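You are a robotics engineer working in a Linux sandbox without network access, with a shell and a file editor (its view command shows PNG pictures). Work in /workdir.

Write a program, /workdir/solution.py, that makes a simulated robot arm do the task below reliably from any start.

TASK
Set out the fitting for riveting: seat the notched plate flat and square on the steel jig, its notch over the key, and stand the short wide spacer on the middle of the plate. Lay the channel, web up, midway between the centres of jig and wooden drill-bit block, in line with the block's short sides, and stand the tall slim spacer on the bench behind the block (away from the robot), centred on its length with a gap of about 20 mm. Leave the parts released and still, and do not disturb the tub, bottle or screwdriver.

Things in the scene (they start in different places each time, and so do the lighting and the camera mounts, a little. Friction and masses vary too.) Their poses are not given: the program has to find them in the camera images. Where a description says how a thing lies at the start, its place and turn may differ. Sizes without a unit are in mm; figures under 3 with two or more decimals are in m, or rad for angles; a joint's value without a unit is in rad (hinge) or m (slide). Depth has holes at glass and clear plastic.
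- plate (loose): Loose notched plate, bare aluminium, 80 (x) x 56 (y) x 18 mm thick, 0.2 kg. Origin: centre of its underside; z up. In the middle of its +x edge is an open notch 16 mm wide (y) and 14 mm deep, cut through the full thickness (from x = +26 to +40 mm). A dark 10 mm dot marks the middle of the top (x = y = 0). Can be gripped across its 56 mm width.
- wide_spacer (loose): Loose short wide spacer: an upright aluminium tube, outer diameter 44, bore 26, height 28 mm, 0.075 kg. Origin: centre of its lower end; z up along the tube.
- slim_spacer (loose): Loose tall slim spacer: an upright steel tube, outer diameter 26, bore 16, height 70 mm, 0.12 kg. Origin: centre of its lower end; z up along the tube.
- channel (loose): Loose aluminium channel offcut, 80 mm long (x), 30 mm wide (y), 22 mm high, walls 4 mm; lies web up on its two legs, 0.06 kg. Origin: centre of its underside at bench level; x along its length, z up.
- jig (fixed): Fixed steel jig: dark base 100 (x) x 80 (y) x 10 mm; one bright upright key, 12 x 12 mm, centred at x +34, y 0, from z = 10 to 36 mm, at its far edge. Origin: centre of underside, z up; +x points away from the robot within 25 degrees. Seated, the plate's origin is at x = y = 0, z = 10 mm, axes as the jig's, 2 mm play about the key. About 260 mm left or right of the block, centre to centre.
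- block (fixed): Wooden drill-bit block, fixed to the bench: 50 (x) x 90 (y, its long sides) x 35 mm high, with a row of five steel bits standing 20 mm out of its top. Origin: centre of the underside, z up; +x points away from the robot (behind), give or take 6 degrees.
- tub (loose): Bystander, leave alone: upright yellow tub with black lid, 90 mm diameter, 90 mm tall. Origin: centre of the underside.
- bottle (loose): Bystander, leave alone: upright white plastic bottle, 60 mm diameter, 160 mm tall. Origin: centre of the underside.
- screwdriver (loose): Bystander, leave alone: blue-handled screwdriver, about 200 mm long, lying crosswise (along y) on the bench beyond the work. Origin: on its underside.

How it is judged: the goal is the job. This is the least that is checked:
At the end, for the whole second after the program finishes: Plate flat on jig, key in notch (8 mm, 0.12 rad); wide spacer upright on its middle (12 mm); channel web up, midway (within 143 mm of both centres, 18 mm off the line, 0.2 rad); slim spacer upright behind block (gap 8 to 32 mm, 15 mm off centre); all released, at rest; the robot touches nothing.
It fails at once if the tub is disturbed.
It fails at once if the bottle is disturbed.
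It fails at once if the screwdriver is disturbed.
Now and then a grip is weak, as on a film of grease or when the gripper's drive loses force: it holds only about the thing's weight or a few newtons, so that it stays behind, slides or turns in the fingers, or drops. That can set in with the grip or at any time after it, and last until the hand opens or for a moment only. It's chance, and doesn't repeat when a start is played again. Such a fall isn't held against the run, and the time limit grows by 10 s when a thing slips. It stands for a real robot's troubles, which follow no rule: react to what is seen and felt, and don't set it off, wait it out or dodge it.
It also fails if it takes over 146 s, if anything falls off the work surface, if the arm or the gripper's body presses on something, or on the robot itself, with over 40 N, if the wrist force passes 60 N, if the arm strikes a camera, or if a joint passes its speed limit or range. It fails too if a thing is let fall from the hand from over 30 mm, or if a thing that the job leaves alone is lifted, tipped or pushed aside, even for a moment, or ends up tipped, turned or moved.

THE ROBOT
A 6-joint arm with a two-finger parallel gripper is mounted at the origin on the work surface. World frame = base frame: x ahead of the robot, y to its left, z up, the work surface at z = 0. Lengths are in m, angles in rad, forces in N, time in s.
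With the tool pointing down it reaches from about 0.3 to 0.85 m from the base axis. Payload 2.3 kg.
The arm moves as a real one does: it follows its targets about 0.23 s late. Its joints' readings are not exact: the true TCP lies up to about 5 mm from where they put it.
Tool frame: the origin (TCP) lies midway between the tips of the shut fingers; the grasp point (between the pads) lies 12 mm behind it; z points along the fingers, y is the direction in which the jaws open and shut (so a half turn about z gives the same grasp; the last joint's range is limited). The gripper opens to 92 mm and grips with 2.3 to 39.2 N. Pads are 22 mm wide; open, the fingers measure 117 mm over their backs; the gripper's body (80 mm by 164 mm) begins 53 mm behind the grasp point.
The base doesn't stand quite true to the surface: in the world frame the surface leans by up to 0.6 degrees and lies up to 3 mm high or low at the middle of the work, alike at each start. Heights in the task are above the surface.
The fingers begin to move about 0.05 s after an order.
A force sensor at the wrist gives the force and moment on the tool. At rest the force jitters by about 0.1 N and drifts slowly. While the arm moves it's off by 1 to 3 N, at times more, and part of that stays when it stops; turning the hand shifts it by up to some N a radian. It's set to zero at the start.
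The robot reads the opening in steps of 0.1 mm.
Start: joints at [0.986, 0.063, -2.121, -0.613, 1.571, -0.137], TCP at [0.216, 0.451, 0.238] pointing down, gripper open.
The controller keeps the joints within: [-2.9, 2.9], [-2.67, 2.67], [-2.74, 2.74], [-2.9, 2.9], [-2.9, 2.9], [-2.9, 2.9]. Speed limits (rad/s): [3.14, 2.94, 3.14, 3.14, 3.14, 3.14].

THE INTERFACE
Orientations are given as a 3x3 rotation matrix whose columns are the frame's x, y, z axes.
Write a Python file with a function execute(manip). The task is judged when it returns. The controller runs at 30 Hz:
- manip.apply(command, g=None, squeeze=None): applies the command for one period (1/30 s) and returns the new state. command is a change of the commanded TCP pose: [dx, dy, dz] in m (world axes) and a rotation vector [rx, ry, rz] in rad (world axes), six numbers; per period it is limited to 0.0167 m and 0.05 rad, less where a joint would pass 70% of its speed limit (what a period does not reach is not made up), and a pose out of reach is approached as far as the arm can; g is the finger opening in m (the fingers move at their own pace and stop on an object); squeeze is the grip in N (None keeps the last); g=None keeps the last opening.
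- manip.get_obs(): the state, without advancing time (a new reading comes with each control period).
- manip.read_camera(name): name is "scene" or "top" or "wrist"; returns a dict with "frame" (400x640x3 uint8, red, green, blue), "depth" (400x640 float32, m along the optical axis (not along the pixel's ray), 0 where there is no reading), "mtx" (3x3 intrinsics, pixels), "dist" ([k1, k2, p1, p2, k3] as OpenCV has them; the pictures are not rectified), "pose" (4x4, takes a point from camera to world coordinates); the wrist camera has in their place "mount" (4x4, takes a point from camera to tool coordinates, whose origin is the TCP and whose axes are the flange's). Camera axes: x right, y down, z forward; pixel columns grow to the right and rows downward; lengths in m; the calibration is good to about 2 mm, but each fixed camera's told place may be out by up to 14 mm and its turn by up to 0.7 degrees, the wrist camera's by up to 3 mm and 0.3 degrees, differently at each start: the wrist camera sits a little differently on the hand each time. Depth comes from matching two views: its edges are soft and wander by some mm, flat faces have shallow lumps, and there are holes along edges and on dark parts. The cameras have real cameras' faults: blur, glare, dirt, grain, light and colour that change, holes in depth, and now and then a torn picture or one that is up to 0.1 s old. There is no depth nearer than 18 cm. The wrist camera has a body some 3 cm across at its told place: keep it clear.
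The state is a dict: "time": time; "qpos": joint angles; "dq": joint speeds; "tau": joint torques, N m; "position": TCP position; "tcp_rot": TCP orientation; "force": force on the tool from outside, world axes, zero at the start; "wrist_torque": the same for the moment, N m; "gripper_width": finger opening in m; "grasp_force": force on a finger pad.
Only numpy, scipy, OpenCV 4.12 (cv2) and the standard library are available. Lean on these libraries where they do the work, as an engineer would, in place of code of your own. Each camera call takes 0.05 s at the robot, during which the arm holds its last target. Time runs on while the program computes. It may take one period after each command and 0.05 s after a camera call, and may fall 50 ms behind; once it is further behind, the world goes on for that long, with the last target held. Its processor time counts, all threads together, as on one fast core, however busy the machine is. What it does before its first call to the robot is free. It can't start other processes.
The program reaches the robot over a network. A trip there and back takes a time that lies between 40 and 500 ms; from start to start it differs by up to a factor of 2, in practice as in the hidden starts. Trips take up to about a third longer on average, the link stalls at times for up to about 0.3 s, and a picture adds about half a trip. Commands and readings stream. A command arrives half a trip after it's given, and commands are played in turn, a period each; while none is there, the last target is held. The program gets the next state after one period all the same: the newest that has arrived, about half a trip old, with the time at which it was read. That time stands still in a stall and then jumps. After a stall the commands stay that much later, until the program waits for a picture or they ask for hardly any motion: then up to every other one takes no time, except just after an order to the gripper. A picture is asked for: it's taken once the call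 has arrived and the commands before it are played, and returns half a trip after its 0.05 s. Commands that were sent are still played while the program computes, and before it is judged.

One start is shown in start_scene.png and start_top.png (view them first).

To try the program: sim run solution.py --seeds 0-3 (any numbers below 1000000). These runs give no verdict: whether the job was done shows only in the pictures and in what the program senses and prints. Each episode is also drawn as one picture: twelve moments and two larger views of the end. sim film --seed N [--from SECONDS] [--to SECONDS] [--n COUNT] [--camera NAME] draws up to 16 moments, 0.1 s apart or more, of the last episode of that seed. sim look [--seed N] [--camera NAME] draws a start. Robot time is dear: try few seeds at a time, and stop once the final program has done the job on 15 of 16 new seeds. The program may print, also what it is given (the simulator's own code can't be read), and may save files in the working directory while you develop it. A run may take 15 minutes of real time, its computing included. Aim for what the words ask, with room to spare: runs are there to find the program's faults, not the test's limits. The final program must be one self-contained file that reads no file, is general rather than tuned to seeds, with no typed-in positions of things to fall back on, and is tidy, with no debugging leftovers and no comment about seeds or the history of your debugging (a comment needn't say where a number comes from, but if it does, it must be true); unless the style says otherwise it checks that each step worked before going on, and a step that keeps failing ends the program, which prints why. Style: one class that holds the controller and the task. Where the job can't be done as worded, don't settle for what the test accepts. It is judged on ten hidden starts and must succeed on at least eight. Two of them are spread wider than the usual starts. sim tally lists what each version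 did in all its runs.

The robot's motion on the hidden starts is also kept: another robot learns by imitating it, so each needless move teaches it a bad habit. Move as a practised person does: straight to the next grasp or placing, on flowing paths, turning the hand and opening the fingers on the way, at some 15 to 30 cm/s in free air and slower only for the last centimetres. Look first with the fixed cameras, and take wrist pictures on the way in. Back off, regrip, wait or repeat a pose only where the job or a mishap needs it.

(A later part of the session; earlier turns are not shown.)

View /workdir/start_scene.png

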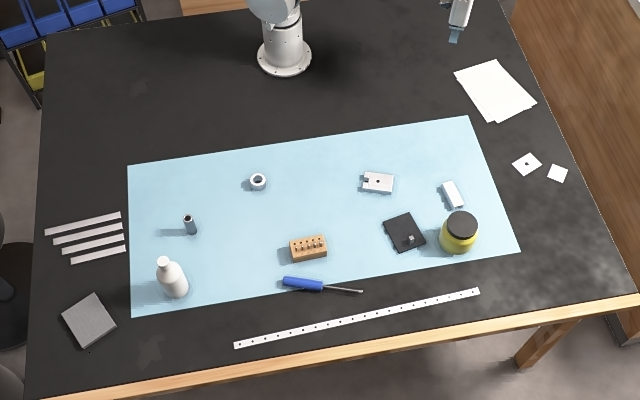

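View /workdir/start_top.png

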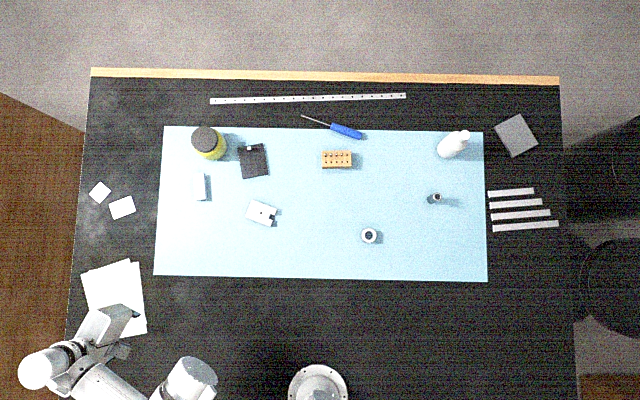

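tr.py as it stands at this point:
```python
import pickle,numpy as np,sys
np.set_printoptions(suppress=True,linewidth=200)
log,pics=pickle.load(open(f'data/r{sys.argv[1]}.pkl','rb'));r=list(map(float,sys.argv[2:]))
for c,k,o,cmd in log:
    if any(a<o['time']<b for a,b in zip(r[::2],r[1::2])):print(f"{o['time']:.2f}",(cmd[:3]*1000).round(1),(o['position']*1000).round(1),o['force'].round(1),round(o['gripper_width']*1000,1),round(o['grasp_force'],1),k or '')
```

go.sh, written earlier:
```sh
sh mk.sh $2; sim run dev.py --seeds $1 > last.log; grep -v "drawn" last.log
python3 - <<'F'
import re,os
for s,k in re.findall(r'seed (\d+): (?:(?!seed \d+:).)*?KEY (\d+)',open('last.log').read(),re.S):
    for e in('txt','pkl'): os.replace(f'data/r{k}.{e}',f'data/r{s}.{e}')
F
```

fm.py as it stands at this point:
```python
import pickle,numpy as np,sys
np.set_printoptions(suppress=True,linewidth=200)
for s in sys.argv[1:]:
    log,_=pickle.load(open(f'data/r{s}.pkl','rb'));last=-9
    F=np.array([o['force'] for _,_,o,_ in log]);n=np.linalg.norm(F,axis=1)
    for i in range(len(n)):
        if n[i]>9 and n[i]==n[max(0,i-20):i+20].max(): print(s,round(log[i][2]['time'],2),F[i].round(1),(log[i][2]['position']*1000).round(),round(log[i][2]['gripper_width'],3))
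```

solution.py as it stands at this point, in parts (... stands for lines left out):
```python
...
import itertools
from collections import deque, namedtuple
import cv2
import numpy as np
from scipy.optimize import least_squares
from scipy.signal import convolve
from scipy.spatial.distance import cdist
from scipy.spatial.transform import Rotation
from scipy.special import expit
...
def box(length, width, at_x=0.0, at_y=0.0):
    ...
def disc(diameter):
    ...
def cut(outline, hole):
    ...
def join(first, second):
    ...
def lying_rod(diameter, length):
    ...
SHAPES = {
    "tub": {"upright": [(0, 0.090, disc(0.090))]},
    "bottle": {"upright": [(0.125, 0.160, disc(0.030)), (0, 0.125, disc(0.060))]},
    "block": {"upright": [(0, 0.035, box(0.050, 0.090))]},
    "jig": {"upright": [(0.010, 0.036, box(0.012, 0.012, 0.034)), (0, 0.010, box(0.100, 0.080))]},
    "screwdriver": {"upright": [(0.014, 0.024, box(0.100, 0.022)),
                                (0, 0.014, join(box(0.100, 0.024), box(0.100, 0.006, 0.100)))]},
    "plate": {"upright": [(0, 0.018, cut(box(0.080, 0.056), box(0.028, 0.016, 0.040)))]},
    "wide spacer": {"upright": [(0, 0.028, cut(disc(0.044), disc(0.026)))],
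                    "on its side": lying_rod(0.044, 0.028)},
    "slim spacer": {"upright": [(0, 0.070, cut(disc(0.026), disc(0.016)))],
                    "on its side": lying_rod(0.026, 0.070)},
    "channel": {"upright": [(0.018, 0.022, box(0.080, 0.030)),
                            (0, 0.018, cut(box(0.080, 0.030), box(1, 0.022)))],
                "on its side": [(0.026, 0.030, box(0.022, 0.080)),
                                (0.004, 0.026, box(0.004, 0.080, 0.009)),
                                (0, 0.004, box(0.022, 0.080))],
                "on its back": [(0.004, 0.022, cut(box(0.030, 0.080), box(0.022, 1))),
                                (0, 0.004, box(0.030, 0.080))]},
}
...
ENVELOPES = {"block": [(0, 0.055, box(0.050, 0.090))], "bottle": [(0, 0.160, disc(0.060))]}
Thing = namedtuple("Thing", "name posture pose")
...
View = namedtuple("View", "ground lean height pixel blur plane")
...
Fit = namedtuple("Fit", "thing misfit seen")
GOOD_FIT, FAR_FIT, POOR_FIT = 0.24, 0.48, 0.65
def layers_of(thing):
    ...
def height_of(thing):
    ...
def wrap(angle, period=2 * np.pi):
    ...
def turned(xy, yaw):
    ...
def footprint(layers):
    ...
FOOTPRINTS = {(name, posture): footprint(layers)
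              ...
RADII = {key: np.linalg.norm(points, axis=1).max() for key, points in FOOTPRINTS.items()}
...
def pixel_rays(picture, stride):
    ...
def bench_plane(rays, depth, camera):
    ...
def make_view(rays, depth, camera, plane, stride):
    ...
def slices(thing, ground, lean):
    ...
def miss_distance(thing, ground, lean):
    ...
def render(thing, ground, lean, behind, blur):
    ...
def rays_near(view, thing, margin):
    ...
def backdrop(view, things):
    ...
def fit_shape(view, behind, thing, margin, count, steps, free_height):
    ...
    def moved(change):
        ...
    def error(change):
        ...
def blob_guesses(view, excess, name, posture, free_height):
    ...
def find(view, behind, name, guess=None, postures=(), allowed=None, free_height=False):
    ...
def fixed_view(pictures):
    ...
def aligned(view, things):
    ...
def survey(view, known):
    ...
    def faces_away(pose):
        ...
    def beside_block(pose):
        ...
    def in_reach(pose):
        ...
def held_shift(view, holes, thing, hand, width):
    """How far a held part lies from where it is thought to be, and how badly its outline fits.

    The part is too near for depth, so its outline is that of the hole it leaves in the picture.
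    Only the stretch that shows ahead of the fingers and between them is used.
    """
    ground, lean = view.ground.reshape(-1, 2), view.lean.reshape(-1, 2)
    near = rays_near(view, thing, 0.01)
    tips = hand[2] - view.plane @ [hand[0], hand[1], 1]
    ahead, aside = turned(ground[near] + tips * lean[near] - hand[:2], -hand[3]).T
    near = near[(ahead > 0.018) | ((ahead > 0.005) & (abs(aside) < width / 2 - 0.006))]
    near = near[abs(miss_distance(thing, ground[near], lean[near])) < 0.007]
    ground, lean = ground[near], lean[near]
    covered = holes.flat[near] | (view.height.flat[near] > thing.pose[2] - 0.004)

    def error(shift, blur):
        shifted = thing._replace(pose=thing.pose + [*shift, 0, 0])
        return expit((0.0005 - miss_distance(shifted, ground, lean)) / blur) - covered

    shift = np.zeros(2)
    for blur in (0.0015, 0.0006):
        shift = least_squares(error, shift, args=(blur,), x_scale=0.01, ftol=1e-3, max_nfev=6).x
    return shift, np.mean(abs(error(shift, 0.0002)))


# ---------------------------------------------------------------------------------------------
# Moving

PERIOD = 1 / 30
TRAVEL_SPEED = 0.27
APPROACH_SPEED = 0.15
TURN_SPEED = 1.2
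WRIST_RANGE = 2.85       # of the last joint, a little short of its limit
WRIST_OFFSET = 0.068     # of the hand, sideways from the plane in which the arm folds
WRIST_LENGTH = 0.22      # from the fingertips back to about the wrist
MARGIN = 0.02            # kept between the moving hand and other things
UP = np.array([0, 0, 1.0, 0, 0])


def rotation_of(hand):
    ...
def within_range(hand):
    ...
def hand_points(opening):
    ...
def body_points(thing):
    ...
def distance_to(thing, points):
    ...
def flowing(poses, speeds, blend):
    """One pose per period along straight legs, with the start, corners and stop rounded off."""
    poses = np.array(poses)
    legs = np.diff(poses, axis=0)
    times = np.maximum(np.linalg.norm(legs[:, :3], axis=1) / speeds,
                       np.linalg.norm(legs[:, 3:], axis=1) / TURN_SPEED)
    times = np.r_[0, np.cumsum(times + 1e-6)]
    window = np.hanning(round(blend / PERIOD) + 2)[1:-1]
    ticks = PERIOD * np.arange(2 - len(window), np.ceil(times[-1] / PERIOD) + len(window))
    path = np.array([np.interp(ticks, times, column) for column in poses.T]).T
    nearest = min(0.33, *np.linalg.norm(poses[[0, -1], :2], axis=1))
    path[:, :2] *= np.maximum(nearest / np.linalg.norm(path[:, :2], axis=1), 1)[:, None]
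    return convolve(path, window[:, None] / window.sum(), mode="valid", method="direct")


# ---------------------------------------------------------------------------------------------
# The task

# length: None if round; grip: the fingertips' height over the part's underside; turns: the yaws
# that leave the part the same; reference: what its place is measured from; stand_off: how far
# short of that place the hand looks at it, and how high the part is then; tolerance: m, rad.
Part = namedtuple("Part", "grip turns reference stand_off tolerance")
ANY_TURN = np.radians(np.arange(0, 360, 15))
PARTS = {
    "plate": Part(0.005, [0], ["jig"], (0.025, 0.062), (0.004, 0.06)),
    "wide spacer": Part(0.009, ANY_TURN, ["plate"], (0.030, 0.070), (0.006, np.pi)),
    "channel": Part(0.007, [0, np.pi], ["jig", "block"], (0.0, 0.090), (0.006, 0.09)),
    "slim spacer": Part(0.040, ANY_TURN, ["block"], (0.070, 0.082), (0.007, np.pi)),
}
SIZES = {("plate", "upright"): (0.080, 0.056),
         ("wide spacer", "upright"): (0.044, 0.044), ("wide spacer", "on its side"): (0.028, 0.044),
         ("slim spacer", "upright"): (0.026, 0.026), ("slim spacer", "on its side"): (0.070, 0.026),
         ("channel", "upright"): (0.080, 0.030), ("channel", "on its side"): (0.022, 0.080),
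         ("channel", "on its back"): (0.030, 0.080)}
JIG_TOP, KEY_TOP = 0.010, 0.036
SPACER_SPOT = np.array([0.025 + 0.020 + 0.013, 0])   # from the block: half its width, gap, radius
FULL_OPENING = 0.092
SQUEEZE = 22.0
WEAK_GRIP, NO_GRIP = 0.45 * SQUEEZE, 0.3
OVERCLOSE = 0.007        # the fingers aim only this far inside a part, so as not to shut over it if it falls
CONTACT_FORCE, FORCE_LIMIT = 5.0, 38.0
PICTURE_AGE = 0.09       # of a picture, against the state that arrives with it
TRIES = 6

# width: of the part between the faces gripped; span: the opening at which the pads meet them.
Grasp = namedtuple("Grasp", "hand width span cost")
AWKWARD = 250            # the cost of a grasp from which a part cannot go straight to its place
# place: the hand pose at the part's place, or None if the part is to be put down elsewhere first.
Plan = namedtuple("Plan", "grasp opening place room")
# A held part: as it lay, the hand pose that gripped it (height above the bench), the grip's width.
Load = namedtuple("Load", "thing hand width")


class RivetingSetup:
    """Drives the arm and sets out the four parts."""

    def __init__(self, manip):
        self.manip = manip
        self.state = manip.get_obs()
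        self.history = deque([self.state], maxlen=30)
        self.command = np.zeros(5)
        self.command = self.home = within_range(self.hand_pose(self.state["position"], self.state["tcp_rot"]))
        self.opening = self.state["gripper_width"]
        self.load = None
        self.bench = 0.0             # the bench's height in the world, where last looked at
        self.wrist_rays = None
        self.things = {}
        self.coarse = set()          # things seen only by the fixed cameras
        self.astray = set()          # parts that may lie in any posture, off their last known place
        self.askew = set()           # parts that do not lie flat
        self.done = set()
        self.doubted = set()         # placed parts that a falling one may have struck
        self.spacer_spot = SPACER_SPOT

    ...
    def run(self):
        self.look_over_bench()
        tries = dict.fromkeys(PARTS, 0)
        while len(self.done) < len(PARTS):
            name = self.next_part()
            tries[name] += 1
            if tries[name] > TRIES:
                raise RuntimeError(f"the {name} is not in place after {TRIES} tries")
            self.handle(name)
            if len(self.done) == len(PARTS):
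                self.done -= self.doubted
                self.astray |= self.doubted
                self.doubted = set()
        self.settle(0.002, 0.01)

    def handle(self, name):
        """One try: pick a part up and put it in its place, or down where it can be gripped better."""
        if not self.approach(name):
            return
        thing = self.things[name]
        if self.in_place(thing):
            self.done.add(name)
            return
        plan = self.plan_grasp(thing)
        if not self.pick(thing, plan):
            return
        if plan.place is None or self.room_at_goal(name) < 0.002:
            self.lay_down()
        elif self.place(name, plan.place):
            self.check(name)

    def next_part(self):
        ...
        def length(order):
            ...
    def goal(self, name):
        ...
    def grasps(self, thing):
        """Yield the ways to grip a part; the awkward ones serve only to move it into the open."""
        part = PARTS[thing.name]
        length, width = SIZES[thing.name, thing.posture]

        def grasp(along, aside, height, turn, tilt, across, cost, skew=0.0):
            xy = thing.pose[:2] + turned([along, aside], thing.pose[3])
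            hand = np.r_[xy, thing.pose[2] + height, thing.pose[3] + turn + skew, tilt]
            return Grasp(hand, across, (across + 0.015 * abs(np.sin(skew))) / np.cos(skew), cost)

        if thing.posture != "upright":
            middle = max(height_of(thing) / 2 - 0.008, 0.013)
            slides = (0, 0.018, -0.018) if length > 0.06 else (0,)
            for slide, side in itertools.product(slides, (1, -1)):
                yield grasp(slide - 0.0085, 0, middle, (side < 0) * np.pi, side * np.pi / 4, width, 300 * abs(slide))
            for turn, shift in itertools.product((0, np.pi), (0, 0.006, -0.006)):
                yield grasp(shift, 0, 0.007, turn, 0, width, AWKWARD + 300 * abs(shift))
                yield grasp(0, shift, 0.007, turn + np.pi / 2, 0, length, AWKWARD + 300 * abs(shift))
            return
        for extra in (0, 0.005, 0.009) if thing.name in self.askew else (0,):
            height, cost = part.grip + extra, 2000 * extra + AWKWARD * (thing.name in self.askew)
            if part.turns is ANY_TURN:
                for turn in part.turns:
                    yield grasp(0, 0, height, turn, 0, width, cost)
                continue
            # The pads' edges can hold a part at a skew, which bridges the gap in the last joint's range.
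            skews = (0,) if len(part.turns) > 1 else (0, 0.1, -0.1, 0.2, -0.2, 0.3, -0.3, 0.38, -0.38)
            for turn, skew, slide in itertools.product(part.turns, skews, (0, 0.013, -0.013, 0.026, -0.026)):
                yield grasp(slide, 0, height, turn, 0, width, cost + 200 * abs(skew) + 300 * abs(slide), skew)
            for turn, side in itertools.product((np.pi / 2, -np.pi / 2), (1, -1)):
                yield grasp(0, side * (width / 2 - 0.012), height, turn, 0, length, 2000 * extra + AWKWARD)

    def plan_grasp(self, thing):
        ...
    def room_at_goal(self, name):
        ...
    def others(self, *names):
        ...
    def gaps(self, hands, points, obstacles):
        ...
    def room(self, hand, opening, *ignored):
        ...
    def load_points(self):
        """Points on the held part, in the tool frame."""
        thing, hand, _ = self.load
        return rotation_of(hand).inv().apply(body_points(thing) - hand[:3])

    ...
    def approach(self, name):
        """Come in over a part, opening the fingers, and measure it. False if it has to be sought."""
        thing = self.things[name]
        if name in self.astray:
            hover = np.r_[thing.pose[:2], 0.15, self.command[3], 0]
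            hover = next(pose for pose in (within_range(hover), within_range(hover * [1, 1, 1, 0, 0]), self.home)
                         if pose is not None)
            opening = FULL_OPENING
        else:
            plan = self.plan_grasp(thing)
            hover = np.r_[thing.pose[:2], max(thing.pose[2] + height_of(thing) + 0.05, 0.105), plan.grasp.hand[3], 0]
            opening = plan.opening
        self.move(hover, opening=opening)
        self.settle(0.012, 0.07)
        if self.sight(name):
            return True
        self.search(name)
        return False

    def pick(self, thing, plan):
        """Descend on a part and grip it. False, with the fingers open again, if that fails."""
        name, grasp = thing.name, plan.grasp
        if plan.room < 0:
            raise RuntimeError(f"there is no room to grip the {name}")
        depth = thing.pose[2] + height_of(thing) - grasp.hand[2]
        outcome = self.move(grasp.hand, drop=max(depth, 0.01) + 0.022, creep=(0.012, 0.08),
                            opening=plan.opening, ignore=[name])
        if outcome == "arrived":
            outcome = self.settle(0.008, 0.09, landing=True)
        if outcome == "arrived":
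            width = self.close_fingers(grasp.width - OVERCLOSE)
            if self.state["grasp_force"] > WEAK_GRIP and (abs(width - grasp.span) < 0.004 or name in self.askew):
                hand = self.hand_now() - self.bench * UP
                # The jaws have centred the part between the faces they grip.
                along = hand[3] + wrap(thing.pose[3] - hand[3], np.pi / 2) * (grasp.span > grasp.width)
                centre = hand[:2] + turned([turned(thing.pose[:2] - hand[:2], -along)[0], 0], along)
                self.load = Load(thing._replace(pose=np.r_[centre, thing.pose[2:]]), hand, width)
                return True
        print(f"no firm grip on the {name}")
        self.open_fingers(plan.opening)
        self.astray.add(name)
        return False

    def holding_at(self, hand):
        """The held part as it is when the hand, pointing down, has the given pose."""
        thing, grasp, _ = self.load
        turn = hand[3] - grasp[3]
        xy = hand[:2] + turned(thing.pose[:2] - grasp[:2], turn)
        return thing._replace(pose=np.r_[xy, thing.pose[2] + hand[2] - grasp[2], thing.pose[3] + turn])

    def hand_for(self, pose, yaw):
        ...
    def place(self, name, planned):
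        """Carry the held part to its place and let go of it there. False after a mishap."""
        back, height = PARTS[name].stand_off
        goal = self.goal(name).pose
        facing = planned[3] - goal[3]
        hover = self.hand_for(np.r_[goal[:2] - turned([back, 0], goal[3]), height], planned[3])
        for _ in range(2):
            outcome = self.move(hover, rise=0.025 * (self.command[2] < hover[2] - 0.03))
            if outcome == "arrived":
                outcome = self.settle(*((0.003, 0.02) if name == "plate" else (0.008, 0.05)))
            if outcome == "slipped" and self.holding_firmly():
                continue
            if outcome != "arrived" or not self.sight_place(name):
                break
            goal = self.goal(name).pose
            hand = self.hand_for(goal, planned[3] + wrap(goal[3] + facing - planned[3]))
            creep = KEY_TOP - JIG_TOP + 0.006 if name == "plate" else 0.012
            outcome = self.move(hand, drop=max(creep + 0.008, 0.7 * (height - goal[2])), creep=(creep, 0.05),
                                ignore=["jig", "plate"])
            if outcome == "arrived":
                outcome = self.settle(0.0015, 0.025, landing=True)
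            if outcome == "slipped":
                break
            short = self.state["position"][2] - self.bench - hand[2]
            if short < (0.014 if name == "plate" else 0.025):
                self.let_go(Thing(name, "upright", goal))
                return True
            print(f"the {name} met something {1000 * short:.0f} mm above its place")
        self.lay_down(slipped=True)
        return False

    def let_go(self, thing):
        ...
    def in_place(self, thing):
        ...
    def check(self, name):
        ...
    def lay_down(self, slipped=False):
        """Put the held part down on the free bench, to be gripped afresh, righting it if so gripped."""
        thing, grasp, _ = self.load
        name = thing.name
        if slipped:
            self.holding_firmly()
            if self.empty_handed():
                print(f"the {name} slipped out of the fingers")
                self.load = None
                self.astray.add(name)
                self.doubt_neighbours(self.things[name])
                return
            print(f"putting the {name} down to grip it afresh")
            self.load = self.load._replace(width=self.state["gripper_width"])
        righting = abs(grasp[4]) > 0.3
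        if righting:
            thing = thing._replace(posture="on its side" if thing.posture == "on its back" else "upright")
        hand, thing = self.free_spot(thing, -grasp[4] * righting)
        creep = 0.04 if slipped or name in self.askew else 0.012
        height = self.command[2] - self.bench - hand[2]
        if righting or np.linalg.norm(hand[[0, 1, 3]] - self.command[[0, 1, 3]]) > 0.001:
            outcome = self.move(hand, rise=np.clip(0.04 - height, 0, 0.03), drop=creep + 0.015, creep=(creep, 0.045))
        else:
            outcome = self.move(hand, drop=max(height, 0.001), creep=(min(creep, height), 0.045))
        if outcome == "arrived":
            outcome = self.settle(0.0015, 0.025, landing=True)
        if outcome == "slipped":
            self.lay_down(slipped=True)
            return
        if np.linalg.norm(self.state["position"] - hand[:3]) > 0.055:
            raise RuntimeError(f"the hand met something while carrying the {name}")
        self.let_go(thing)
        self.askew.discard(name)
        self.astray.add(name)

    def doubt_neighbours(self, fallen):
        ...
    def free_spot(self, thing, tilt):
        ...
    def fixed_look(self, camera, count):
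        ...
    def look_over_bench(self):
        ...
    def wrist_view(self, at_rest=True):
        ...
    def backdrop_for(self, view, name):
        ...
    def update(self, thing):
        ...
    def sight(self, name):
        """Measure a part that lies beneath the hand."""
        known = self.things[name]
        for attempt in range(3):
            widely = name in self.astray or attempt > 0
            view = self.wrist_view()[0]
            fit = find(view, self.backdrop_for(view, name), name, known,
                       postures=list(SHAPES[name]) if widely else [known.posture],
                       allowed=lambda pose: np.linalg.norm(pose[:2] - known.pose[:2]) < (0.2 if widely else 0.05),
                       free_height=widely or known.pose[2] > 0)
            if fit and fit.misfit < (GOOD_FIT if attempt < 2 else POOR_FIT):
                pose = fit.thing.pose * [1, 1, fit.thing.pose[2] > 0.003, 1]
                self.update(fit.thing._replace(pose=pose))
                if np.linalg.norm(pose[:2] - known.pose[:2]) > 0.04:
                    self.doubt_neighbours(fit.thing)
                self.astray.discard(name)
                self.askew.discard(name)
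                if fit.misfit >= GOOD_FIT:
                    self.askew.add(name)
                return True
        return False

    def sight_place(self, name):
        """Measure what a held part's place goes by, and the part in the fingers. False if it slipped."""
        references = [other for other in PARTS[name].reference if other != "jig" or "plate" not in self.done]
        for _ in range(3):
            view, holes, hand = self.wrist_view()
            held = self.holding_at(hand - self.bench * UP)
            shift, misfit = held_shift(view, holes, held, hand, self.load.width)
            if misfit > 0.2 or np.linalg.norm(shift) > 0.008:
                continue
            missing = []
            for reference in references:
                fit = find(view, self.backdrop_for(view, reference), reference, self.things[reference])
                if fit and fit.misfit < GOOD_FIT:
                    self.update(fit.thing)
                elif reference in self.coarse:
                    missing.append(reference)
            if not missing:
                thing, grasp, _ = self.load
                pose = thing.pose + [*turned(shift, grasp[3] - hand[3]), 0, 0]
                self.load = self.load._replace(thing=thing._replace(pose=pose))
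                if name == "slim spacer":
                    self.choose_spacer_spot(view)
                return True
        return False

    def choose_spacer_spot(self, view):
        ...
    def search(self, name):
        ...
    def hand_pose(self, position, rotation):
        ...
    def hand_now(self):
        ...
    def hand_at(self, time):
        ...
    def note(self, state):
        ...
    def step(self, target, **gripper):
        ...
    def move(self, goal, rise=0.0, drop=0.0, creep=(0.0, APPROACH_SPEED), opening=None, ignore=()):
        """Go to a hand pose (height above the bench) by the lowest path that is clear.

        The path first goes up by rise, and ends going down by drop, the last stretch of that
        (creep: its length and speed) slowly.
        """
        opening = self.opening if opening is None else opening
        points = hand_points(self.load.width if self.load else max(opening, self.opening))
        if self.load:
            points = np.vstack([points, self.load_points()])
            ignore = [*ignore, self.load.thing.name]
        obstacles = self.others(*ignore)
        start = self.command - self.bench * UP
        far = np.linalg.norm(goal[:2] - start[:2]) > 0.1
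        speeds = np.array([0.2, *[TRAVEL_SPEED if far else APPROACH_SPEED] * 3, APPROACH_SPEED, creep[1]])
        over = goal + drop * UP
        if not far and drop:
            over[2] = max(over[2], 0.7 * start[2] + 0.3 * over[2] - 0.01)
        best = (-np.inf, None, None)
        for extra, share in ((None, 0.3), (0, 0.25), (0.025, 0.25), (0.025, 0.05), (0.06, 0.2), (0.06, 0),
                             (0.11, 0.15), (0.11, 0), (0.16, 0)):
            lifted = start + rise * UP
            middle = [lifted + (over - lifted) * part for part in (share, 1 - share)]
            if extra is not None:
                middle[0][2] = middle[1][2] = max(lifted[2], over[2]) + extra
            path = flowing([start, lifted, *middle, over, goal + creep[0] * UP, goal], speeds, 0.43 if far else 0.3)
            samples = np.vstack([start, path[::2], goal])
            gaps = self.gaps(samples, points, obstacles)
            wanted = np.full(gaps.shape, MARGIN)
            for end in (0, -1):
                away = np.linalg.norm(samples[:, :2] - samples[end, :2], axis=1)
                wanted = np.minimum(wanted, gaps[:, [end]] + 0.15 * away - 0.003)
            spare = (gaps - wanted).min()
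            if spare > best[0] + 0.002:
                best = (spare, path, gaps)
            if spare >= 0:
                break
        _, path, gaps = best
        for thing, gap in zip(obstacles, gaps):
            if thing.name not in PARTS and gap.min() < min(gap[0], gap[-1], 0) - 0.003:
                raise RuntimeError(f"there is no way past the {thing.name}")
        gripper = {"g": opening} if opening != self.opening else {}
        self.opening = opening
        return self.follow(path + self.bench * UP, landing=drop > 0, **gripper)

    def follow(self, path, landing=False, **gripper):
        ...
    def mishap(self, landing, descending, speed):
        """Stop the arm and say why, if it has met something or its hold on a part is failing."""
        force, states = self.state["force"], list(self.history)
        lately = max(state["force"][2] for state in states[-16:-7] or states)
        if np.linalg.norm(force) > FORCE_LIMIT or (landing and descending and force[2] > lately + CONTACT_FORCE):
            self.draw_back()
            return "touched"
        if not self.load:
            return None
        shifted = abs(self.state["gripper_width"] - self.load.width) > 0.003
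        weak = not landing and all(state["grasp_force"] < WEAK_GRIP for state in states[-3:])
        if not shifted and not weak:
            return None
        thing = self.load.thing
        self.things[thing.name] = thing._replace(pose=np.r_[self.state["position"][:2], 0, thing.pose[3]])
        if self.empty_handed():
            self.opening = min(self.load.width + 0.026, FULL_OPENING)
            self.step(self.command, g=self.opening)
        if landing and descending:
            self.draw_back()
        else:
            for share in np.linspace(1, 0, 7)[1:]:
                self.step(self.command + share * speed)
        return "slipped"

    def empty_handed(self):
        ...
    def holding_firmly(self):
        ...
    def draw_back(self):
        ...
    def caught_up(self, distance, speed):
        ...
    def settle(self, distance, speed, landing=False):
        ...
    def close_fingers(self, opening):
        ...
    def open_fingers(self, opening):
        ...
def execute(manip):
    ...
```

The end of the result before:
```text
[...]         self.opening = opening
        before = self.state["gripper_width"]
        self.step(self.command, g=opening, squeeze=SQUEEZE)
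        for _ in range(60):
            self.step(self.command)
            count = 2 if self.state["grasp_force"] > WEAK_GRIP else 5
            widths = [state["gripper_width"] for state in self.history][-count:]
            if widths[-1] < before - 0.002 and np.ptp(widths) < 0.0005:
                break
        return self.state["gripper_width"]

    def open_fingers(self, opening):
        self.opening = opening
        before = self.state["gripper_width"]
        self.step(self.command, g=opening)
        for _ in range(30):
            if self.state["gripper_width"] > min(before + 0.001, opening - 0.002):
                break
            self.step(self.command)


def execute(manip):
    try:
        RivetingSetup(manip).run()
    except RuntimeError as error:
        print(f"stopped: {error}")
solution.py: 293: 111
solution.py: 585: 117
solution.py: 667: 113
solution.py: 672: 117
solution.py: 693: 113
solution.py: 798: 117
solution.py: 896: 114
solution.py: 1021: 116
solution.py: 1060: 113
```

```bash
cd /workdir; python3 - <<'E'
s=open('solution.py').read()
def R(a,b):
    global s
    assert s.count(a)>=1,a
    s=s.replace(a,b)
R('''            middle = max(height_of(thing) / 2 - 0.008, 0.013)
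            slides = (0, 0.018, -0.018) if length > 0.06 else (0,)
            for slide, side in itertools.product(slides, (1, -1)):
                yield grasp(slide - 0.0085, 0, middle, (side < 0) * np.pi, side * np.pi / 4, width, 300 * abs(slide))
''','''            # Tilted one way to grip and the other way to put down, the tips clear of the bench in both.
            middle, along = max(height_of(thing) / 2 - 0.008, 0.013), max(0.013 - length / 2, -0.008)
            slides = (0, 0.018, -0.014) if length > 0.06 else (0,)
            for slide, (turn, tilt) in itertools.product(slides, ((0, np.pi / 4), (np.pi, -np.pi / 4))):
                yield grasp(along + slide, 0, middle, turn, tilt, width, 300 * abs(slide))
''')
R('''# length: None if round; grip: the fingertips' height over the part's underside; turns: the yaws
# that leave the part the same; reference: what its place is measured from; stand_off: how far
# short of that place the hand looks at it, and how high the part is then; tolerance: m, rad.
''','''# grip: the fingertips' height over the part's underside; turns: the yaws that leave the part the
# same; reference: what its place is measured from; stand_off: how far short of that place the hand
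# looks at it, and how high the part is then; tolerance: the distance and angle that count as placed.
''')
R('SIZES = {','# The extent along x and y of each part in each posture.\nSIZES = {')
R('''# A held part: as it lay, the hand pose that gripped it (height above the bench), the grip's width.
Load = namedtuple("Load", "thing hand width")''','''# A held part: as it lay, the hand pose that gripped it (height above the bench), the grip's width,
# and whether it may have slid down in the fingers since.
Load = namedtuple("Load", "thing hand width slid", defaults=[False])''')
R("thing, hand, _ = self.load","thing, hand = self.load[:2]");R("thing, grasp, _ = self.load","thing, grasp = self.load[:2]")
R('''self.holding_firmly():
                continue''','''self.holding_firmly():
                self.load = self.load._replace(slid=True)
                continue''')
R('''if name == "plate" else 0.012
''','''if name == "plate" or self.load.slid else 0.012
''')
R("np.linalg.norm(shift) > 0.008","np.linalg.norm(shift) > 0.0055")
R('''                self.load = self.load._replace(thing=thing._replace(pose=pose))
''','''                slid = self.load.slid or turned(shift, -hand[3])[0] < -0.003
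                self.load = self.load._replace(thing=thing._replace(pose=pose), slid=slid)
''')
R("        if self.in_place(thing):\n","        if self.in_place(thing) and self.coarse.isdisjoint(PARTS[name].reference):\n")
R('''        if name in self.astray:
            hover = np.r_[thing.pose[:2], 0.15, self.command[3], 0]
            hover = next(pose for pose in (within_range(hover), within_range(hover * [1, 1, 1, 0, 0]), self.home)
                         if pose is not None)
''','''        if name in self.astray:
            hovers = [within_range(np.r_[thing.pose[:2], 0.15, yaw, 0]) for yaw in (self.command[3], 0)]
            hover = next((hover for hover in hovers if hover is not None), self.home)
''')
R('''            hover = np.r_[thing.pose[:2], max(thing.pose[2] + height_of(thing) + 0.05, 0.105), plan.grasp.hand[3], 0]
''','''            height = max(thing.pose[2] + height_of(thing) + 0.05, 0.105)
            hover = np.r_[thing.pose[:2], height, plan.grasp.hand[3], 0]
''')
R('''            if self.state["grasp_force"] > WEAK_GRIP and (abs(width - grasp.span) < 0.004 or name in self.askew):
''','''            as_expected = abs(width - grasp.span) < 0.004 or name in self.askew
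            if as_expected and self.state["grasp_force"] > WEAK_GRIP:
''')
R('''            outcome = self.move(hand, rise=np.clip(0.04 - height, 0, 0.03), drop=creep + 0.015, creep=(creep, 0.045))
''','''            rise = np.clip(0.04 - height, 0, 0.03)
            outcome = self.move(hand, rise=rise, drop=creep + 0.015, creep=(creep, 0.045))
''')
R('''            widely = name in self.astray or attempt > 0
''','''            widely = name in self.astray or attempt > 0
            reach = 0.2 if widely else 0.05
''')
R("< (0.2 if widely else 0.05),","< reach,")
R('''            path = flowing([start, lifted, *middle, over, goal + creep[0] * UP, goal], speeds, 0.43 if far else 0.3)
''','''            corners = [start, lifted, *middle, over, goal + creep[0] * UP, goal]
            path = flowing(corners, speeds, 0.43 if far else 0.3)
''')
R('''        if np.linalg.norm(force) > FORCE_LIMIT or (landing and descending and force[2] > lately + CONTACT_FORCE):
''','''        landed = landing and descending and force[2] > lately + CONTACT_FORCE
        if landed or np.linalg.norm(force) > FORCE_LIMIT:
''')
R('''        self.command = np.zeros(5)
        self.command = self.home = within_range(self.hand_pose(self.state["position"], self.state["tcp_rot"]))
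''','''        self.command = np.zeros(5)   # the target, as a hand pose
        self.command = self.home = within_range(self.hand_now())
''')
R("SQUEEZE = 22.0","SQUEEZE = 20.0")
R('''    near = near[(ahead > 0.018) |''','''    near = near[(ahead > 0.018) |''')
R('''        self.settle(0.002, 0.01)
''','''        self.settle(0.003, 0.02)
        print("all four parts are in place")
''')
open('solution.py','w').write(s)
E
awk 'length>110{print FNR": "$0}' solution.py
cat > x3.py <<'E'
_run0=RivetingSetup.run; _look=RivetingSetup.look_over_bench
def _run(self):
    _look(self)
    for name,turn,w in (("channel",np.pi/2,.08),("wide spacer",0,.044)):
        self.approach(name); t=self.things[name]
        yaw=wrap(t.pose[3]+turn,np.pi) if turn else 0.0
        hand=within_range(np.r_[t.pose[:2]+turned([0.0,0],yaw),.014,yaw,np.pi/4])
        self.pick(t,Plan(Grasp(hand,w,w,0),min(w+.026,.092),None,1)); self.lay_down()
    RivetingSetup.look_over_bench=lambda s:None
    _run0(self)
RivetingSetup.run=_run
_sp=RivetingSetup.sight_place; _once={"plate":[0,.006,0,0],"slim spacer":[0,0,.016,0]}
def _sp2(self,name):
    r=_sp(self,name)
    if name in _once:
        d=np.array(_once.pop(name)); t=self.load.thing
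        if name=="plate": j=self.things["jig"]; self.things["jig"]=j._replace(pose=j.pose+d)
        else: self.load=self.load._replace(thing=t._replace(pose=t.pose+d))
        _say("PRINT inject error",name)
    return r
RivetingSetup.sight_place=_sp2
E
sh go.sh 7 x3.py; grep -E "find|pick|touched|held" data/r7.txt | cut -c1-130; python3 fm.py 7
```

```text
293:     outside = arm | (view.height < -0.03) | (distance < 0.22) | (distance > 1.15) | (view.ground[..., 0] < 0.1)
seed 7: ran (69.88 s, 0.36 s of it while the program computed)
  peaks (forces smoothed over 0.04 s; joint_speed as a share of its limit): {'wrist_N': 33.59, 'joint_speed': 0.7}
  printed:
    KEY 4023817
    34.19 check channel True err [-0.9  0.1 -0.6 -1.7]
    39.59 PRINT inject error plate
    40.46 PRINT the plate met something 23 mm above its place
    43.33 check plate True err [ 1.  -0.3 -0.7 -9.2]
    58.93 check wide spacer True err [ 1.6  0.4 -1.8 -0. ]
    66.09 PRINT inject error slim spacer
    68.33 check slim spacer True err [ 0.6  1.  -2.3 -0. ]
    68.50 PRINT all four parts are in place
1 run
3.40   find channel ('upright', [429.8, -37.0, 0.0, 2284.7], 0.064, 1.05)
6.03 pick True room 1000 w 0.0796 gf 20.0
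11.87   find wide spacer ('upright', [416.4, 162.6, 0.0, -89.7], 0.094, 1.47)
13.97 pick True room 1000 w 0.0427 gf 20.0
16.53 settle touched F[-15.8  -5.5  28.3]
19.68   find channel ('on its side', [434.9, -30.9, -0.4, -2404.1], 0.065, 1.11)
22.07 pick True room 46.9 w 0.0797 gf 20.0
26.90   find channel ('upright', [401.8, -67.0, -0.3, 3113.4], 0.069, 1.13)
29.81 pick True room 17.0 w 0.0299 gf 20.0
31.72   held channel [2.1 1.5] 0.033
31.72   find jig ('upright', [576.0, 226.1, 0.0, 139.3], 0.097, 0.89)
31.72   find block ('upright', [559.2, -28.6, 0.0, -55.3], 0.086, 1.38)
34.19   find channel ('upright', [566.7, 98.9, -0.6, -57.0], 0.057, 0.99)
36.20   find plate ('upright', [463.1, 425.5, 0.0, -207.5], 0.064, 0.98)
37.70 pick True room 47.0 w 0.0559 gf 20.0
39.59   held plate [0.5 1.5] 0.034
39.59   find jig ('upright', [576.8, 226.6, 0.0, 142.7], 0.13, 0.63)
40.46 move [576.9 231.1  16.9 142.7   0. ] touched
41.40   held plate [0.  0.3] 0.047
41.40   find jig ('upright', [576.9, 227.6, 0.0, 135.6], 0.129, 0.61)
42.60 move [577.  225.7  16.9 135.6   0. ] touched
43.33   find plate ('upright', [577.9, 227.3, 9.3, 126.4], 0.063, 0.99)
44.97   find wide spacer ('on its side', [416.5, 170.4, -2.9, 3090.0], 0.097, 1.57)
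47.74 pick True room 99.2 w 0.0428 gf 20.3
52.21   find wide spacer ('upright', [423.1, 169.9, -1.1, 2983.7], 0.106, 1.39)
54.58 pick True room 54.8 w 0.0431 gf 20.0
56.99   held wide spacer [0.6 1.4] 0.017
56.99   find plate ('upright', [577.0, 227.4, 9.3, 122.1], 0.083, 0.94)
58.93   find wide spacer ('upright', [578.6, 227.8, 26.2, 122.1], 0.125, 1.87)
62.28   find slim spacer ('upright', [514.9, -425.1, 0.0, 1426.9], 0.12, 3.37)
63.65 pick True room 22.0 w 0.0262 gf 19.6
66.09   held slim spacer [-1.7 -0.2] 0.02
66.09   find block ('upright', [557.1, -30.2, 0.0, -53.1], 0.139, 1.28)
67.49 move [617.1 -33.2  25.5 -53.1   0. ] touched
68.33   find slim spacer ('upright', [615.7, -32.3, -2.3, -53.1], 0.113, 3.39)
7 6.23 [-4.8  1.5 12.8] [431. -37.  19.] 0.08
7 14.17 [-1.1 -0.8 10.3] [417. 163.  19.] 0.043
7 16.57 [-15.3  -3.7  30.3] [419. 163.  25.] 0.043
7 22.23 [-4.2 -1.7  8.2] [434. -32.  19.] 0.08
7 29.88 [-11.3   2.8  15.9] [403. -67.  11.] 0.03
7 37.7 [-4.8 -5.3  8.5] [464. 426.  11.] 0.056
7 40.52 [-6.7 -2.3  7.8] [578. 231.  41.] 0.056
7 67.59 [-3.7 -2.1 34.1] [624. -35.  42.] 0.026
```

```bash
cd /workdir; python3 - <<'E'
s=open('solution.py').read()
def R(a,b):
    global s
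    assert s.count(a)>=1,a
    s=s.replace(a,b)
R("TURN_SPEED = 1.2\n","TURN_SPEEDS = np.array([1.2, 0.75])   # of yaw and tilt\n")
R("np.linalg.norm(legs[:, 3:], axis=1) / TURN_SPEED)","np.linalg.norm(legs[:, 3:] / TURN_SPEEDS, axis=1))")
R('''    outside = arm | (view.height < -0.03) | (distance < 0.22) | (distance > 1.15) | (view.ground[..., 0] < 0.1)
''','''    ahead = (distance > 0.22) & (distance < 1.15) & (view.ground[..., 0] > 0.1)
    outside = arm | (view.height < -0.03) | ~ahead
''')
open('solution.py','w').write(s)
E
python3 tr.py 7 42.2 42.8; sh go.sh 9; sh go.sh 1; sh go.sh 20-22
cat > pl.py <<'E'
import pickle,numpy as np,sys,cv2
rows=[]
for s in sys.argv[1:]:
    log,_=pickle.load(open(f'data/r{s}.pkl','rb'));t=np.array([o['time'] for _,_,o,_ in log]);t,i=np.unique(t,return_index=True)
    P=np.array([o['position'] for _,_,o,_ in log])[i];q=np.array([o['qpos'] for _,_,o,_ in log])[i];w=np.array([o['gripper_width'] for _,_,o,_ in log])[i]
    v=np.linalg.norm(np.gradient(P,t,axis=0),axis=1);im=np.full((300,1900,3),255,'u1')
    for y,k,c in((v,800,(0,0,220)),(P[:,2],1000,(200,0,0)),(w,1000,(0,150,0)),(q[:,5]+3,45,(150,150,150))):
        cv2.polylines(im,[np.c_[t*48,295-y*k].astype('i4')],False,c,1,cv2.LINE_AA)
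    print(s,'still share',(np.diff(t)*(v[1:]<.01)).sum()/t[-1],'path',np.linalg.norm(np.diff(P,axis=0),axis=1).sum(),'vmax',v.max());rows.append(im)
cv2.imwrite('m.png',np.vstack(rows))
E
python3 pl.py 9 1 20 21 22
```

View /workdir/m.png

```text
42.23 [577.  225.7  31.2] [575.3 225.5  43.1] [ 0.2 -0.8 -2.4] 55.9 20.0 
42.27 [577.  225.7  29.5] [575.7 225.6  41.8] [-0.3 -0.5 -2.1] 55.9 20.0 
42.30 [577.  225.7  27.9] [576.1 225.7  40.5] [-0.2 -0.2 -2.5] 55.9 20.0 
42.33 [577.  225.7  26.2] [576.4 225.8  39.1] [-0.4 -0.9 -2.5] 55.9 20.0 
42.37 [577.  225.7  24.7] [576.7 225.9  37.7] [-0.2 -0.8 -2.1] 55.9 20.0 
42.40 [577.  225.7  23.3] [576.9 225.9  36.1] [-0.3  0.2 -2.1] 55.9 20.0 
42.43 [577.  225.7  22.1] [577.  226.   34.5] [-0.4 -0.3 -2.4] 55.9 20.0 
42.47 [577.  225.7  21.3] [577.  226.   32.7] [-0.2  0.1 -2.9] 55.9 20.0 
42.50 [577.  225.7  20.8] [577.  225.9  31. ] [-0.2 -0.5 -2.4] 55.9 20.0 
42.53 [577.  225.7  20.6] [576.9 225.9  29.3] [-0.1 -0.7 -2.6] 55.9 20.0 
42.57 [577.  225.7  20.5] [577.  225.9  27.8] [ 0.7 -0.5  3.6] 55.9 20.0 
42.60 [577.  225.7  20.5] [577.5 226.   26.8] [ 1.6 -1.   3.7] 55.9 20.0 
42.62 [577.  225.9  27.8] [577.9 226.   26.2] [ 1.3 -0.7  3.9] 55.9 20.0 {'g': 0.07186200000000001}
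42.67 [577.  225.9  27.8] [578.2 226.1  25.3] [1.3 0.  3.7] 55.9 20.0 
42.70 [577.  225.9  27.9] [578.2 226.1  24.6] [1.8 0.3 4. ] 55.9 20.0 
42.73 [577.  225.9  28.5] [577.9 226.   23.9] [-0.3  0.2  0. ] 56.8 0.0 
42.77 [577.1 225.9  30. ] [577.2 225.8  23.4] [-0.4  0.4 -0. ] 59.5 0.0 
seed 9: ran (37.39 s, 0.48 s of it while the program computed)
  peaks (forces smoothed over 0.04 s; joint_speed as a share of its limit): {'wrist_N': 11.51, 'joint_speed': 0.41}
  printed:
    KEY 4273221
    9.13 check channel True err [ 0.5 -0.3 -0.6 -1.8]
    16.90 check slim spacer True err [ 0.7  1.2 -2.7 -0. ]
    27.57 check plate True err [ -1.1   0.2  -0.7 -14.1]
    35.92 check wide spacer True err [ 0.7  0.4 -2.2  0. ]
    36.02 PRINT all four parts are in place
1 run
seed 1: ran (34.62 s, 0.45 s of it while the program computed)
  peaks (forces smoothed over 0.04 s; joint_speed as a share of its limit): {'wrist_N': 17.65, 'joint_speed': 0.51}
  printed:
    KEY 4076838
    8.17 check channel True err [-0.5  0.3 -0.9  1.5]
    17.79 check slim spacer True err [ 0.2  0.4 -3.2 -0. ]
    26.38 check plate True err [-0.8 -0.1 -0.8 18.9]
    33.13 check wide spacer True err [-0.3  0.5 -3.2 -0. ]
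    33.27 PRINT all four parts are in place
1 run
seed 20: ran (34.18 s, 0.38 s of it while the program computed)
  peaks (forces smoothed over 0.04 s; joint_speed as a share of its limit): {'wrist_N': 16.15, 'joint_speed': 0.36}
  printed:
    KEY 4445126
    9.53 check slim spacer True err [ 0.1  0.8 -2.6 -0. ]
    16.98 check channel True err [-0.   0.1 -0.8 13.8]
    26.17 check plate True err [-0.8  0.3 -0.6 -2.8]
    32.72 check wide spacer True err [-0.3  0.6 -2.  -0. ]
    32.82 PRINT all four parts are in place
seed 21: ran (36.23 s, 0.28 s of it while the program computed)
  peaks (forces smoothed over 0.04 s; joint_speed as a share of its limit): {'wrist_N': 23.05, 'joint_speed': 0.49}
  printed:
    KEY 4434303
    9.66 check plate True err [-0.8  0.5 -0.8  4.2]
    17.29 check channel True err [-0.6  0.3 -0.5 -0.8]
    25.51 check slim spacer True err [ 1.2  0.5 -2.4  0. ]
    34.75 check wide spacer True err [-0.4  0.1 -2.4 -0. ]
    34.85 PRINT all four parts are in place
seed 22: ran (33.93 s, 0.58 s of it while the program computed)
  peaks (forces smoothed over 0.04 s; joint_speed as a share of its limit): {'wrist_N': 18.91, 'joint_speed': 0.29}
  printed:
    KEY 4108769
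    8.91 check plate True err [-1.  -0.1 -0.4  2.2]
    15.85 check wide spacer True err [ 1.5  0.8 -2.3 -0. ]
    23.46 check channel True err [ 0.4 -0.1 -0.5  5.3]
    32.39 check slim spacer True err [ 0.9  0.1 -1.9  0. ]
    32.52 PRINT all four parts are in place
3 run
9 still share 0.20310617626648178 path 3.62052524028119 vmax 0.27047372189808677
1 still share 0.2024066108150193 path 3.6930999151696176 vmax 0.27061451387517044
20 still share 0.21813588813012877 path 3.181231652800369 vmax 0.26936409701354563
21 still share 0.23529985652797705 path 3.9669719955432297 vmax 0.27084183502226794
22 still share 0.28984798580421745 path 3.030909425993397 vmax 0.27025293914342585
```

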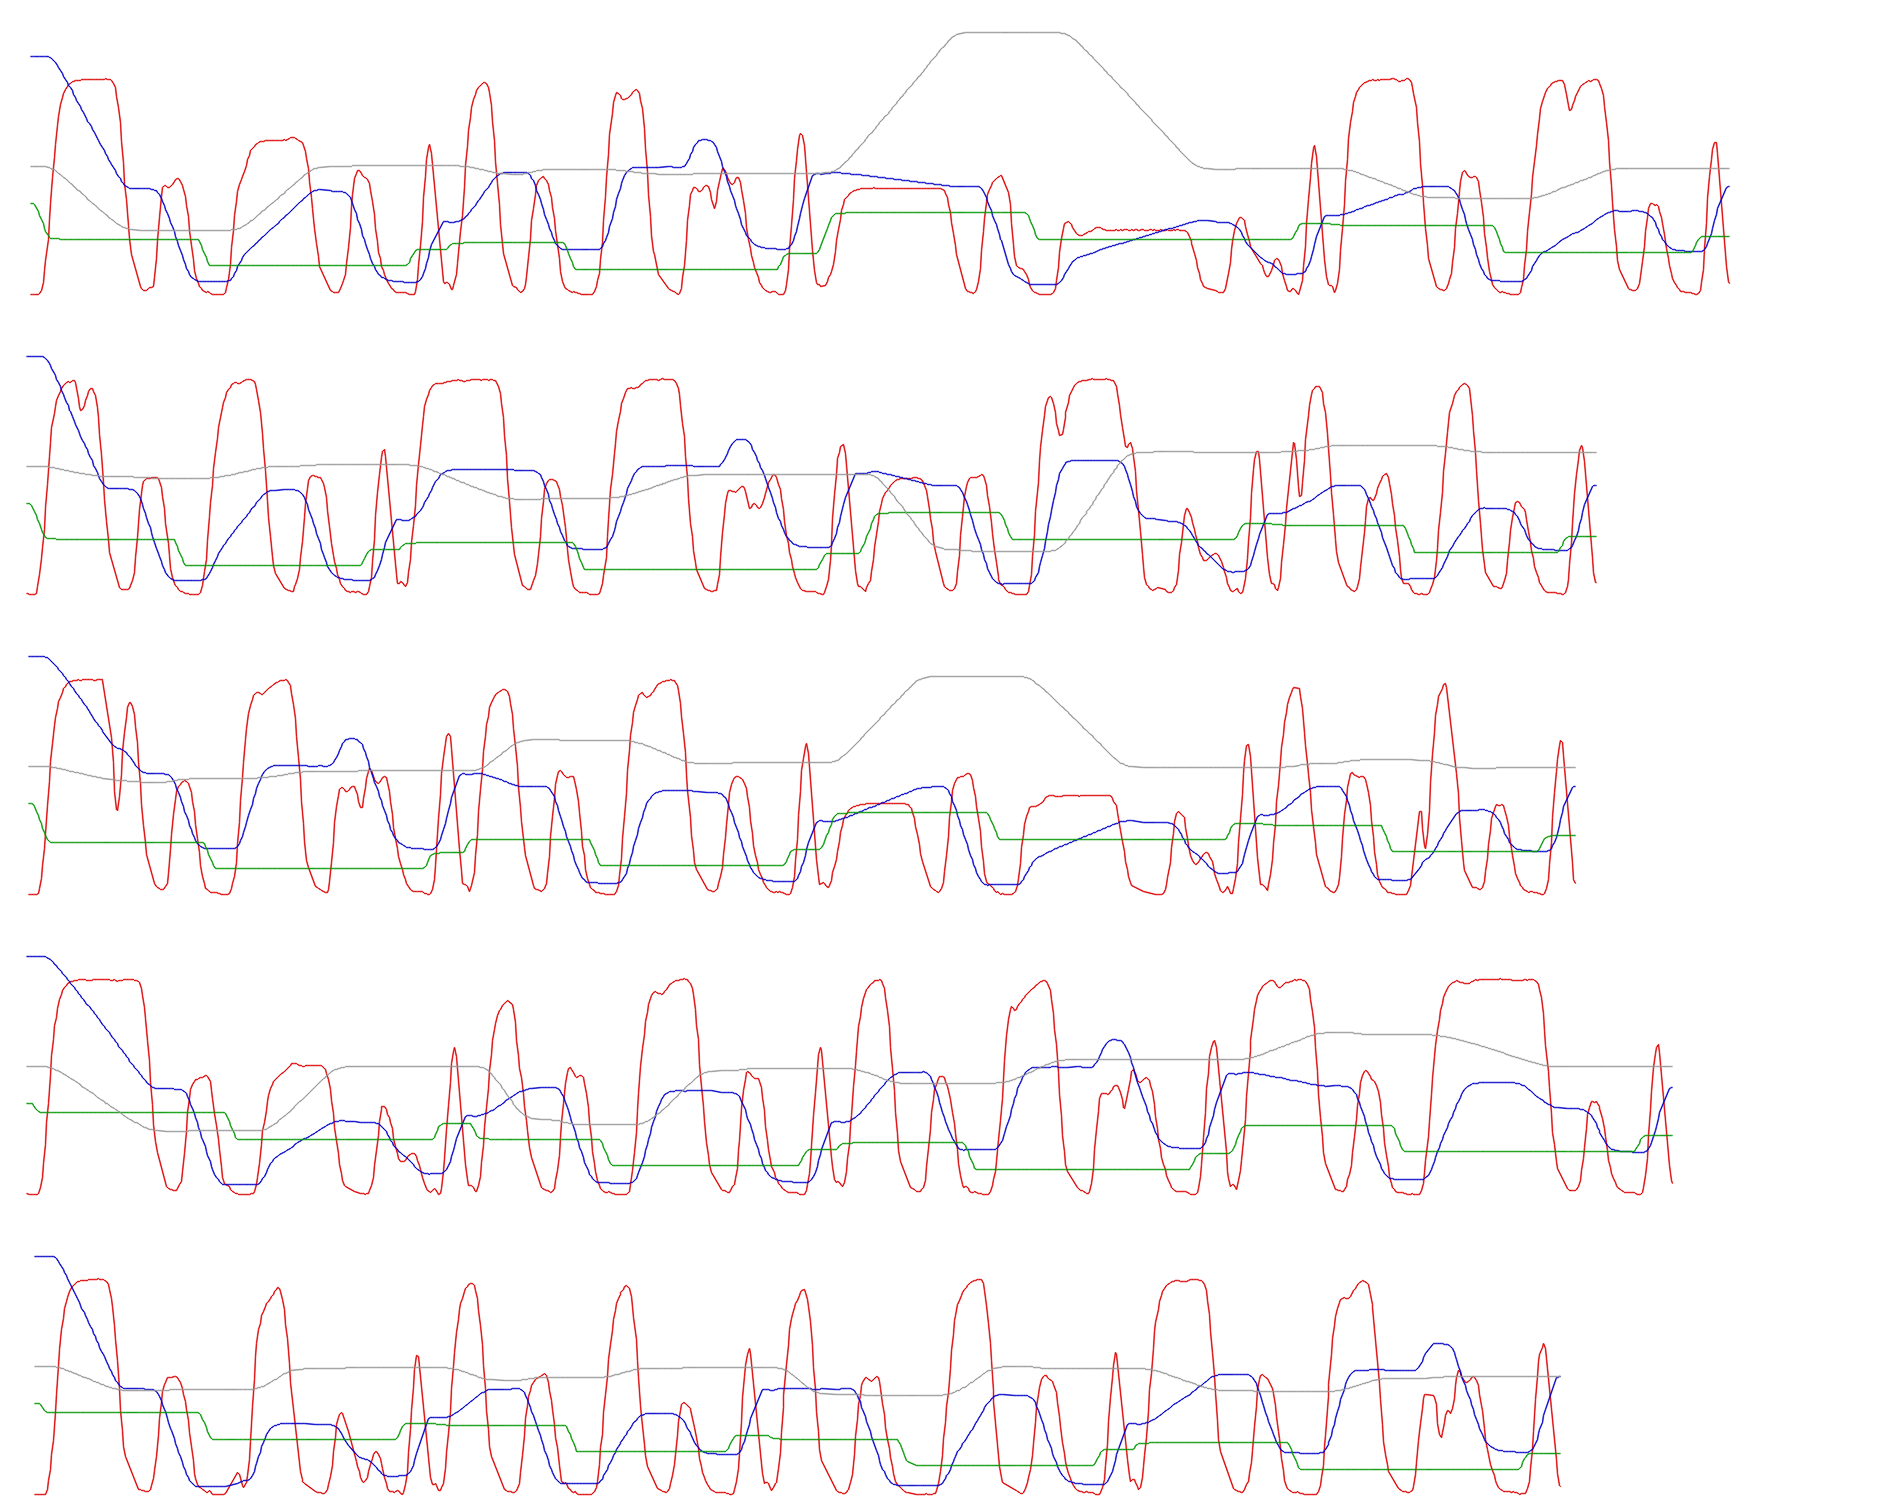

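```bash
cd /workdir; sed -n 2,16p data/r22.txt | cut -c1-120; python3 tr.py 22 4.2 5.6
```

```text
2.38 move [ 464.4  246.2  105.  1042.2    0. ] arrived
2.62 settle arrived F[-0.6 -0.   0. ]
2.80 wrist_view #2 bench 1.5
2.80   find plate ('upright', [466.5, 251.3, 0.0, 1027.2], 0.067, 0.98)
3.86 move [ 466.5  251.3    5.  1027.2    0. ] arrived
3.99 settle arrived F[0.1 0.5 0.5]
4.46 pick True room 48.0 w 0.0559 gf 20.0
5.72 move [559.   97.9  68.8 245.7   0. ] arrived
6.34 settle arrived F[-0.1 -0.  -1.4]
6.54 wrist_view #3 bench 0.8
6.54   held plate [1.2 0.4] 0.029
6.54   find jig ('upright', [582.2, 104.7, 0.0, 235.1], 0.132, 0.6)
7.72 move [581.8 104.2  16.8 235.1   0. ] arrived
8.08 settle arrived F[-0.6  0.3 -1.5]
8.91 wrist_view #4 bench 0.8
4.22 [466.5 251.3   6.5] [466.9 251.4   8.6] [-0.2 -0.3  0.4] 75.8 0.0 
4.25 [466.5 251.3   6.5] [467.1 251.5   8.6] [-0.  -0.1  0.2] 72.9 0.0 
4.29 [466.5 251.3   6.5] [467.2 251.6   8.6] [-0.2  0.   0.4] 67.8 0.0 
4.33 [466.5 251.3   6.5] [467.2 251.6   8.5] [0.1 0.1 0.2] 63.6 0.0 
4.36 [466.5 251.3   6.5] [467.2 251.7   8.4] [ 0.2 -0.2  0.5] 59.3 0.0 
4.38 [466.5 251.3   6.5] [467.2 251.6   8.3] [ 2.3 -1.2  0.3] 57.1 1.9 
4.42 [466.5 251.3   6.5] [467.2 251.6   8.3] [-8.2 -4.8 12.1] 55.9 20.0 
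4.46 [466.5 251.3   6.5] [467.2 251.6   8.3] [-10.7  -6.1  15. ] 55.9 20.0 
4.49 [466.5 251.3   6.5] [467.2 251.6   8.3] [-10.7  -6.1  14.6] 55.9 20.0 
4.53 [466.5 251.3   6.5] [467.2 251.6   8.3] [-10.6  -6.1  14.7] 55.9 20.0 
4.56 [466.5 251.3   6.7] [467.2 251.6   8.3] [-10.4  -6.2  14.6] 55.9 20.0 
4.59 [466.5 251.3   7.3] [467.2 251.6   8.3] [-10.7  -6.2  14.7] 55.9 20.0 
4.62 [466.5 251.3   8.5] [467.2 251.6   8.3] [-10.6  -6.1  14.6] 55.9 20.0 
4.66 [466.5 251.3  10.5] [467.2 251.6   8.3] [-10.6  -6.2  14.6] 55.9 20.0 
4.69 [466.7 251.   13.3] [467.2 251.6   8.3] [-10.6  -6.1  14.7] 55.9 20.0 
4.69 [467.1 250.3  17. ] [467.2 251.6   8.3] [-10.6  -6.1  14.7] 55.9 20.0 
4.69 [467.8 249.1  21.6] [467.2 251.6   8.3] [-10.6  -6.1  14.7] 55.9 20.0 
4.69 [468.9 247.2  26.8] [467.2 251.6   8.3] [-10.6  -6.1  14.7] 55.9 20.0 
4.69 [470.6 244.5  32.5] [467.2 251.6   8.3] [-10.6  -6.1  14.7] 55.9 20.0 
4.69 [472.7 241.   38.5] [467.2 251.6   8.3] [-10.6  -6.1  14.7] 55.9 20.0 
4.69 [475.3 236.7  44.4] [467.2 251.6   8.3] [-10.6  -6.1  14.7] 55.9 20.0 
4.69 [478.4 231.6  50. ] [467.2 251.6   8.3] [-10.6  -6.1  14.7] 55.9 20.0 
4.96 [481.8 225.9  55. ] [467.5 251.8  11.7] [ 0.2  0.4 -1.6] 55.9 20.0 
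4.99 [485.5 219.8  59.5] [467.7 251.9  12.7] [ 0.4  0.4 -1.5] 55.9 20.0 
5.03 [489.4 213.3  63.1] [467.8 251.9  13.4] [ 0.2  0.2 -0.9] 55.9 20.0 
5.05 [493.5 206.5  65.9] [467.7 251.9  13.8] [ 0.1 -0.1 -1.4] 55.9 20.0 
5.08 [497.8 199.4  67.9] [467.6 251.9  14. ] [ 0.3 -0.1 -1.7] 55.9 20.0 
5.12 [502.2 192.1  69.2] [467.2 251.7  14.1] [-0.2  0.3 -1.9] 55.9 20.0 
5.16 [506.7 184.6  69.9] [466.7 251.4  14.4] [-0.5  0.  -2.3] 55.9 20.0 
5.19 [511.3 177.   70.2] [466.3 250.9  15.3] [-1.1  0.2 -3. ] 55.9 20.0 
5.22 [515.9 169.3  70.3] [466.2 250.2  16.5] [-0.3  0.3 -3.1] 55.9 20.0 
5.26 [520.6 161.6  70.3] [466.7 248.6  19.8] [-0.4  0.7 -2.5] 55.9 20.0 
5.29 [525.2 153.9  70.3] [467.7 246.9  23.6] [-0.7  0.5 -3.8] 55.9 20.0 
5.33 [529.9 146.2  70.3] [469.3 244.6  28.2] [-0.8  0.5 -3.7] 55.9 20.0 
5.35 [534.5 138.6  70.3] [470.9 242.6  31.9] [ 0.2  0.2 -2.5] 55.9 20.0 
5.39 [539.1 131.1  70.3] [473.9 238.4  38.6] [ 0.6  0.3 -0.9] 55.9 20.0 
5.42 [543.4 123.9  70.3] [475.9 235.5  42.5] [-0.3  0.8 -1.6] 55.9 20.0 
5.46 [547.3 117.4  70.3] [479.5 229.8  48.7] [ 0.7  0.8 -1.4] 55.9 20.0 
5.48 [550.7 111.7  70.3] [481.9 226.   52.2] [ 1.3  0.3 -0.7] 55.9 20.0 
5.53 [553.5 107.   70.3] [486.4 219.2  57.4] [ 0.2  0.8 -0.2] 55.9 20.0 
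5.56 [555.7 103.4  70.3] [490.3 213.3  61. ] [ 1.2  0.8 -0.4] 55.9 20.0 
5.59 [557.2 100.9  70.3] [494.4 207.   63.9] [ 1.2  0.3 -0.2] 55.9 20.0
```

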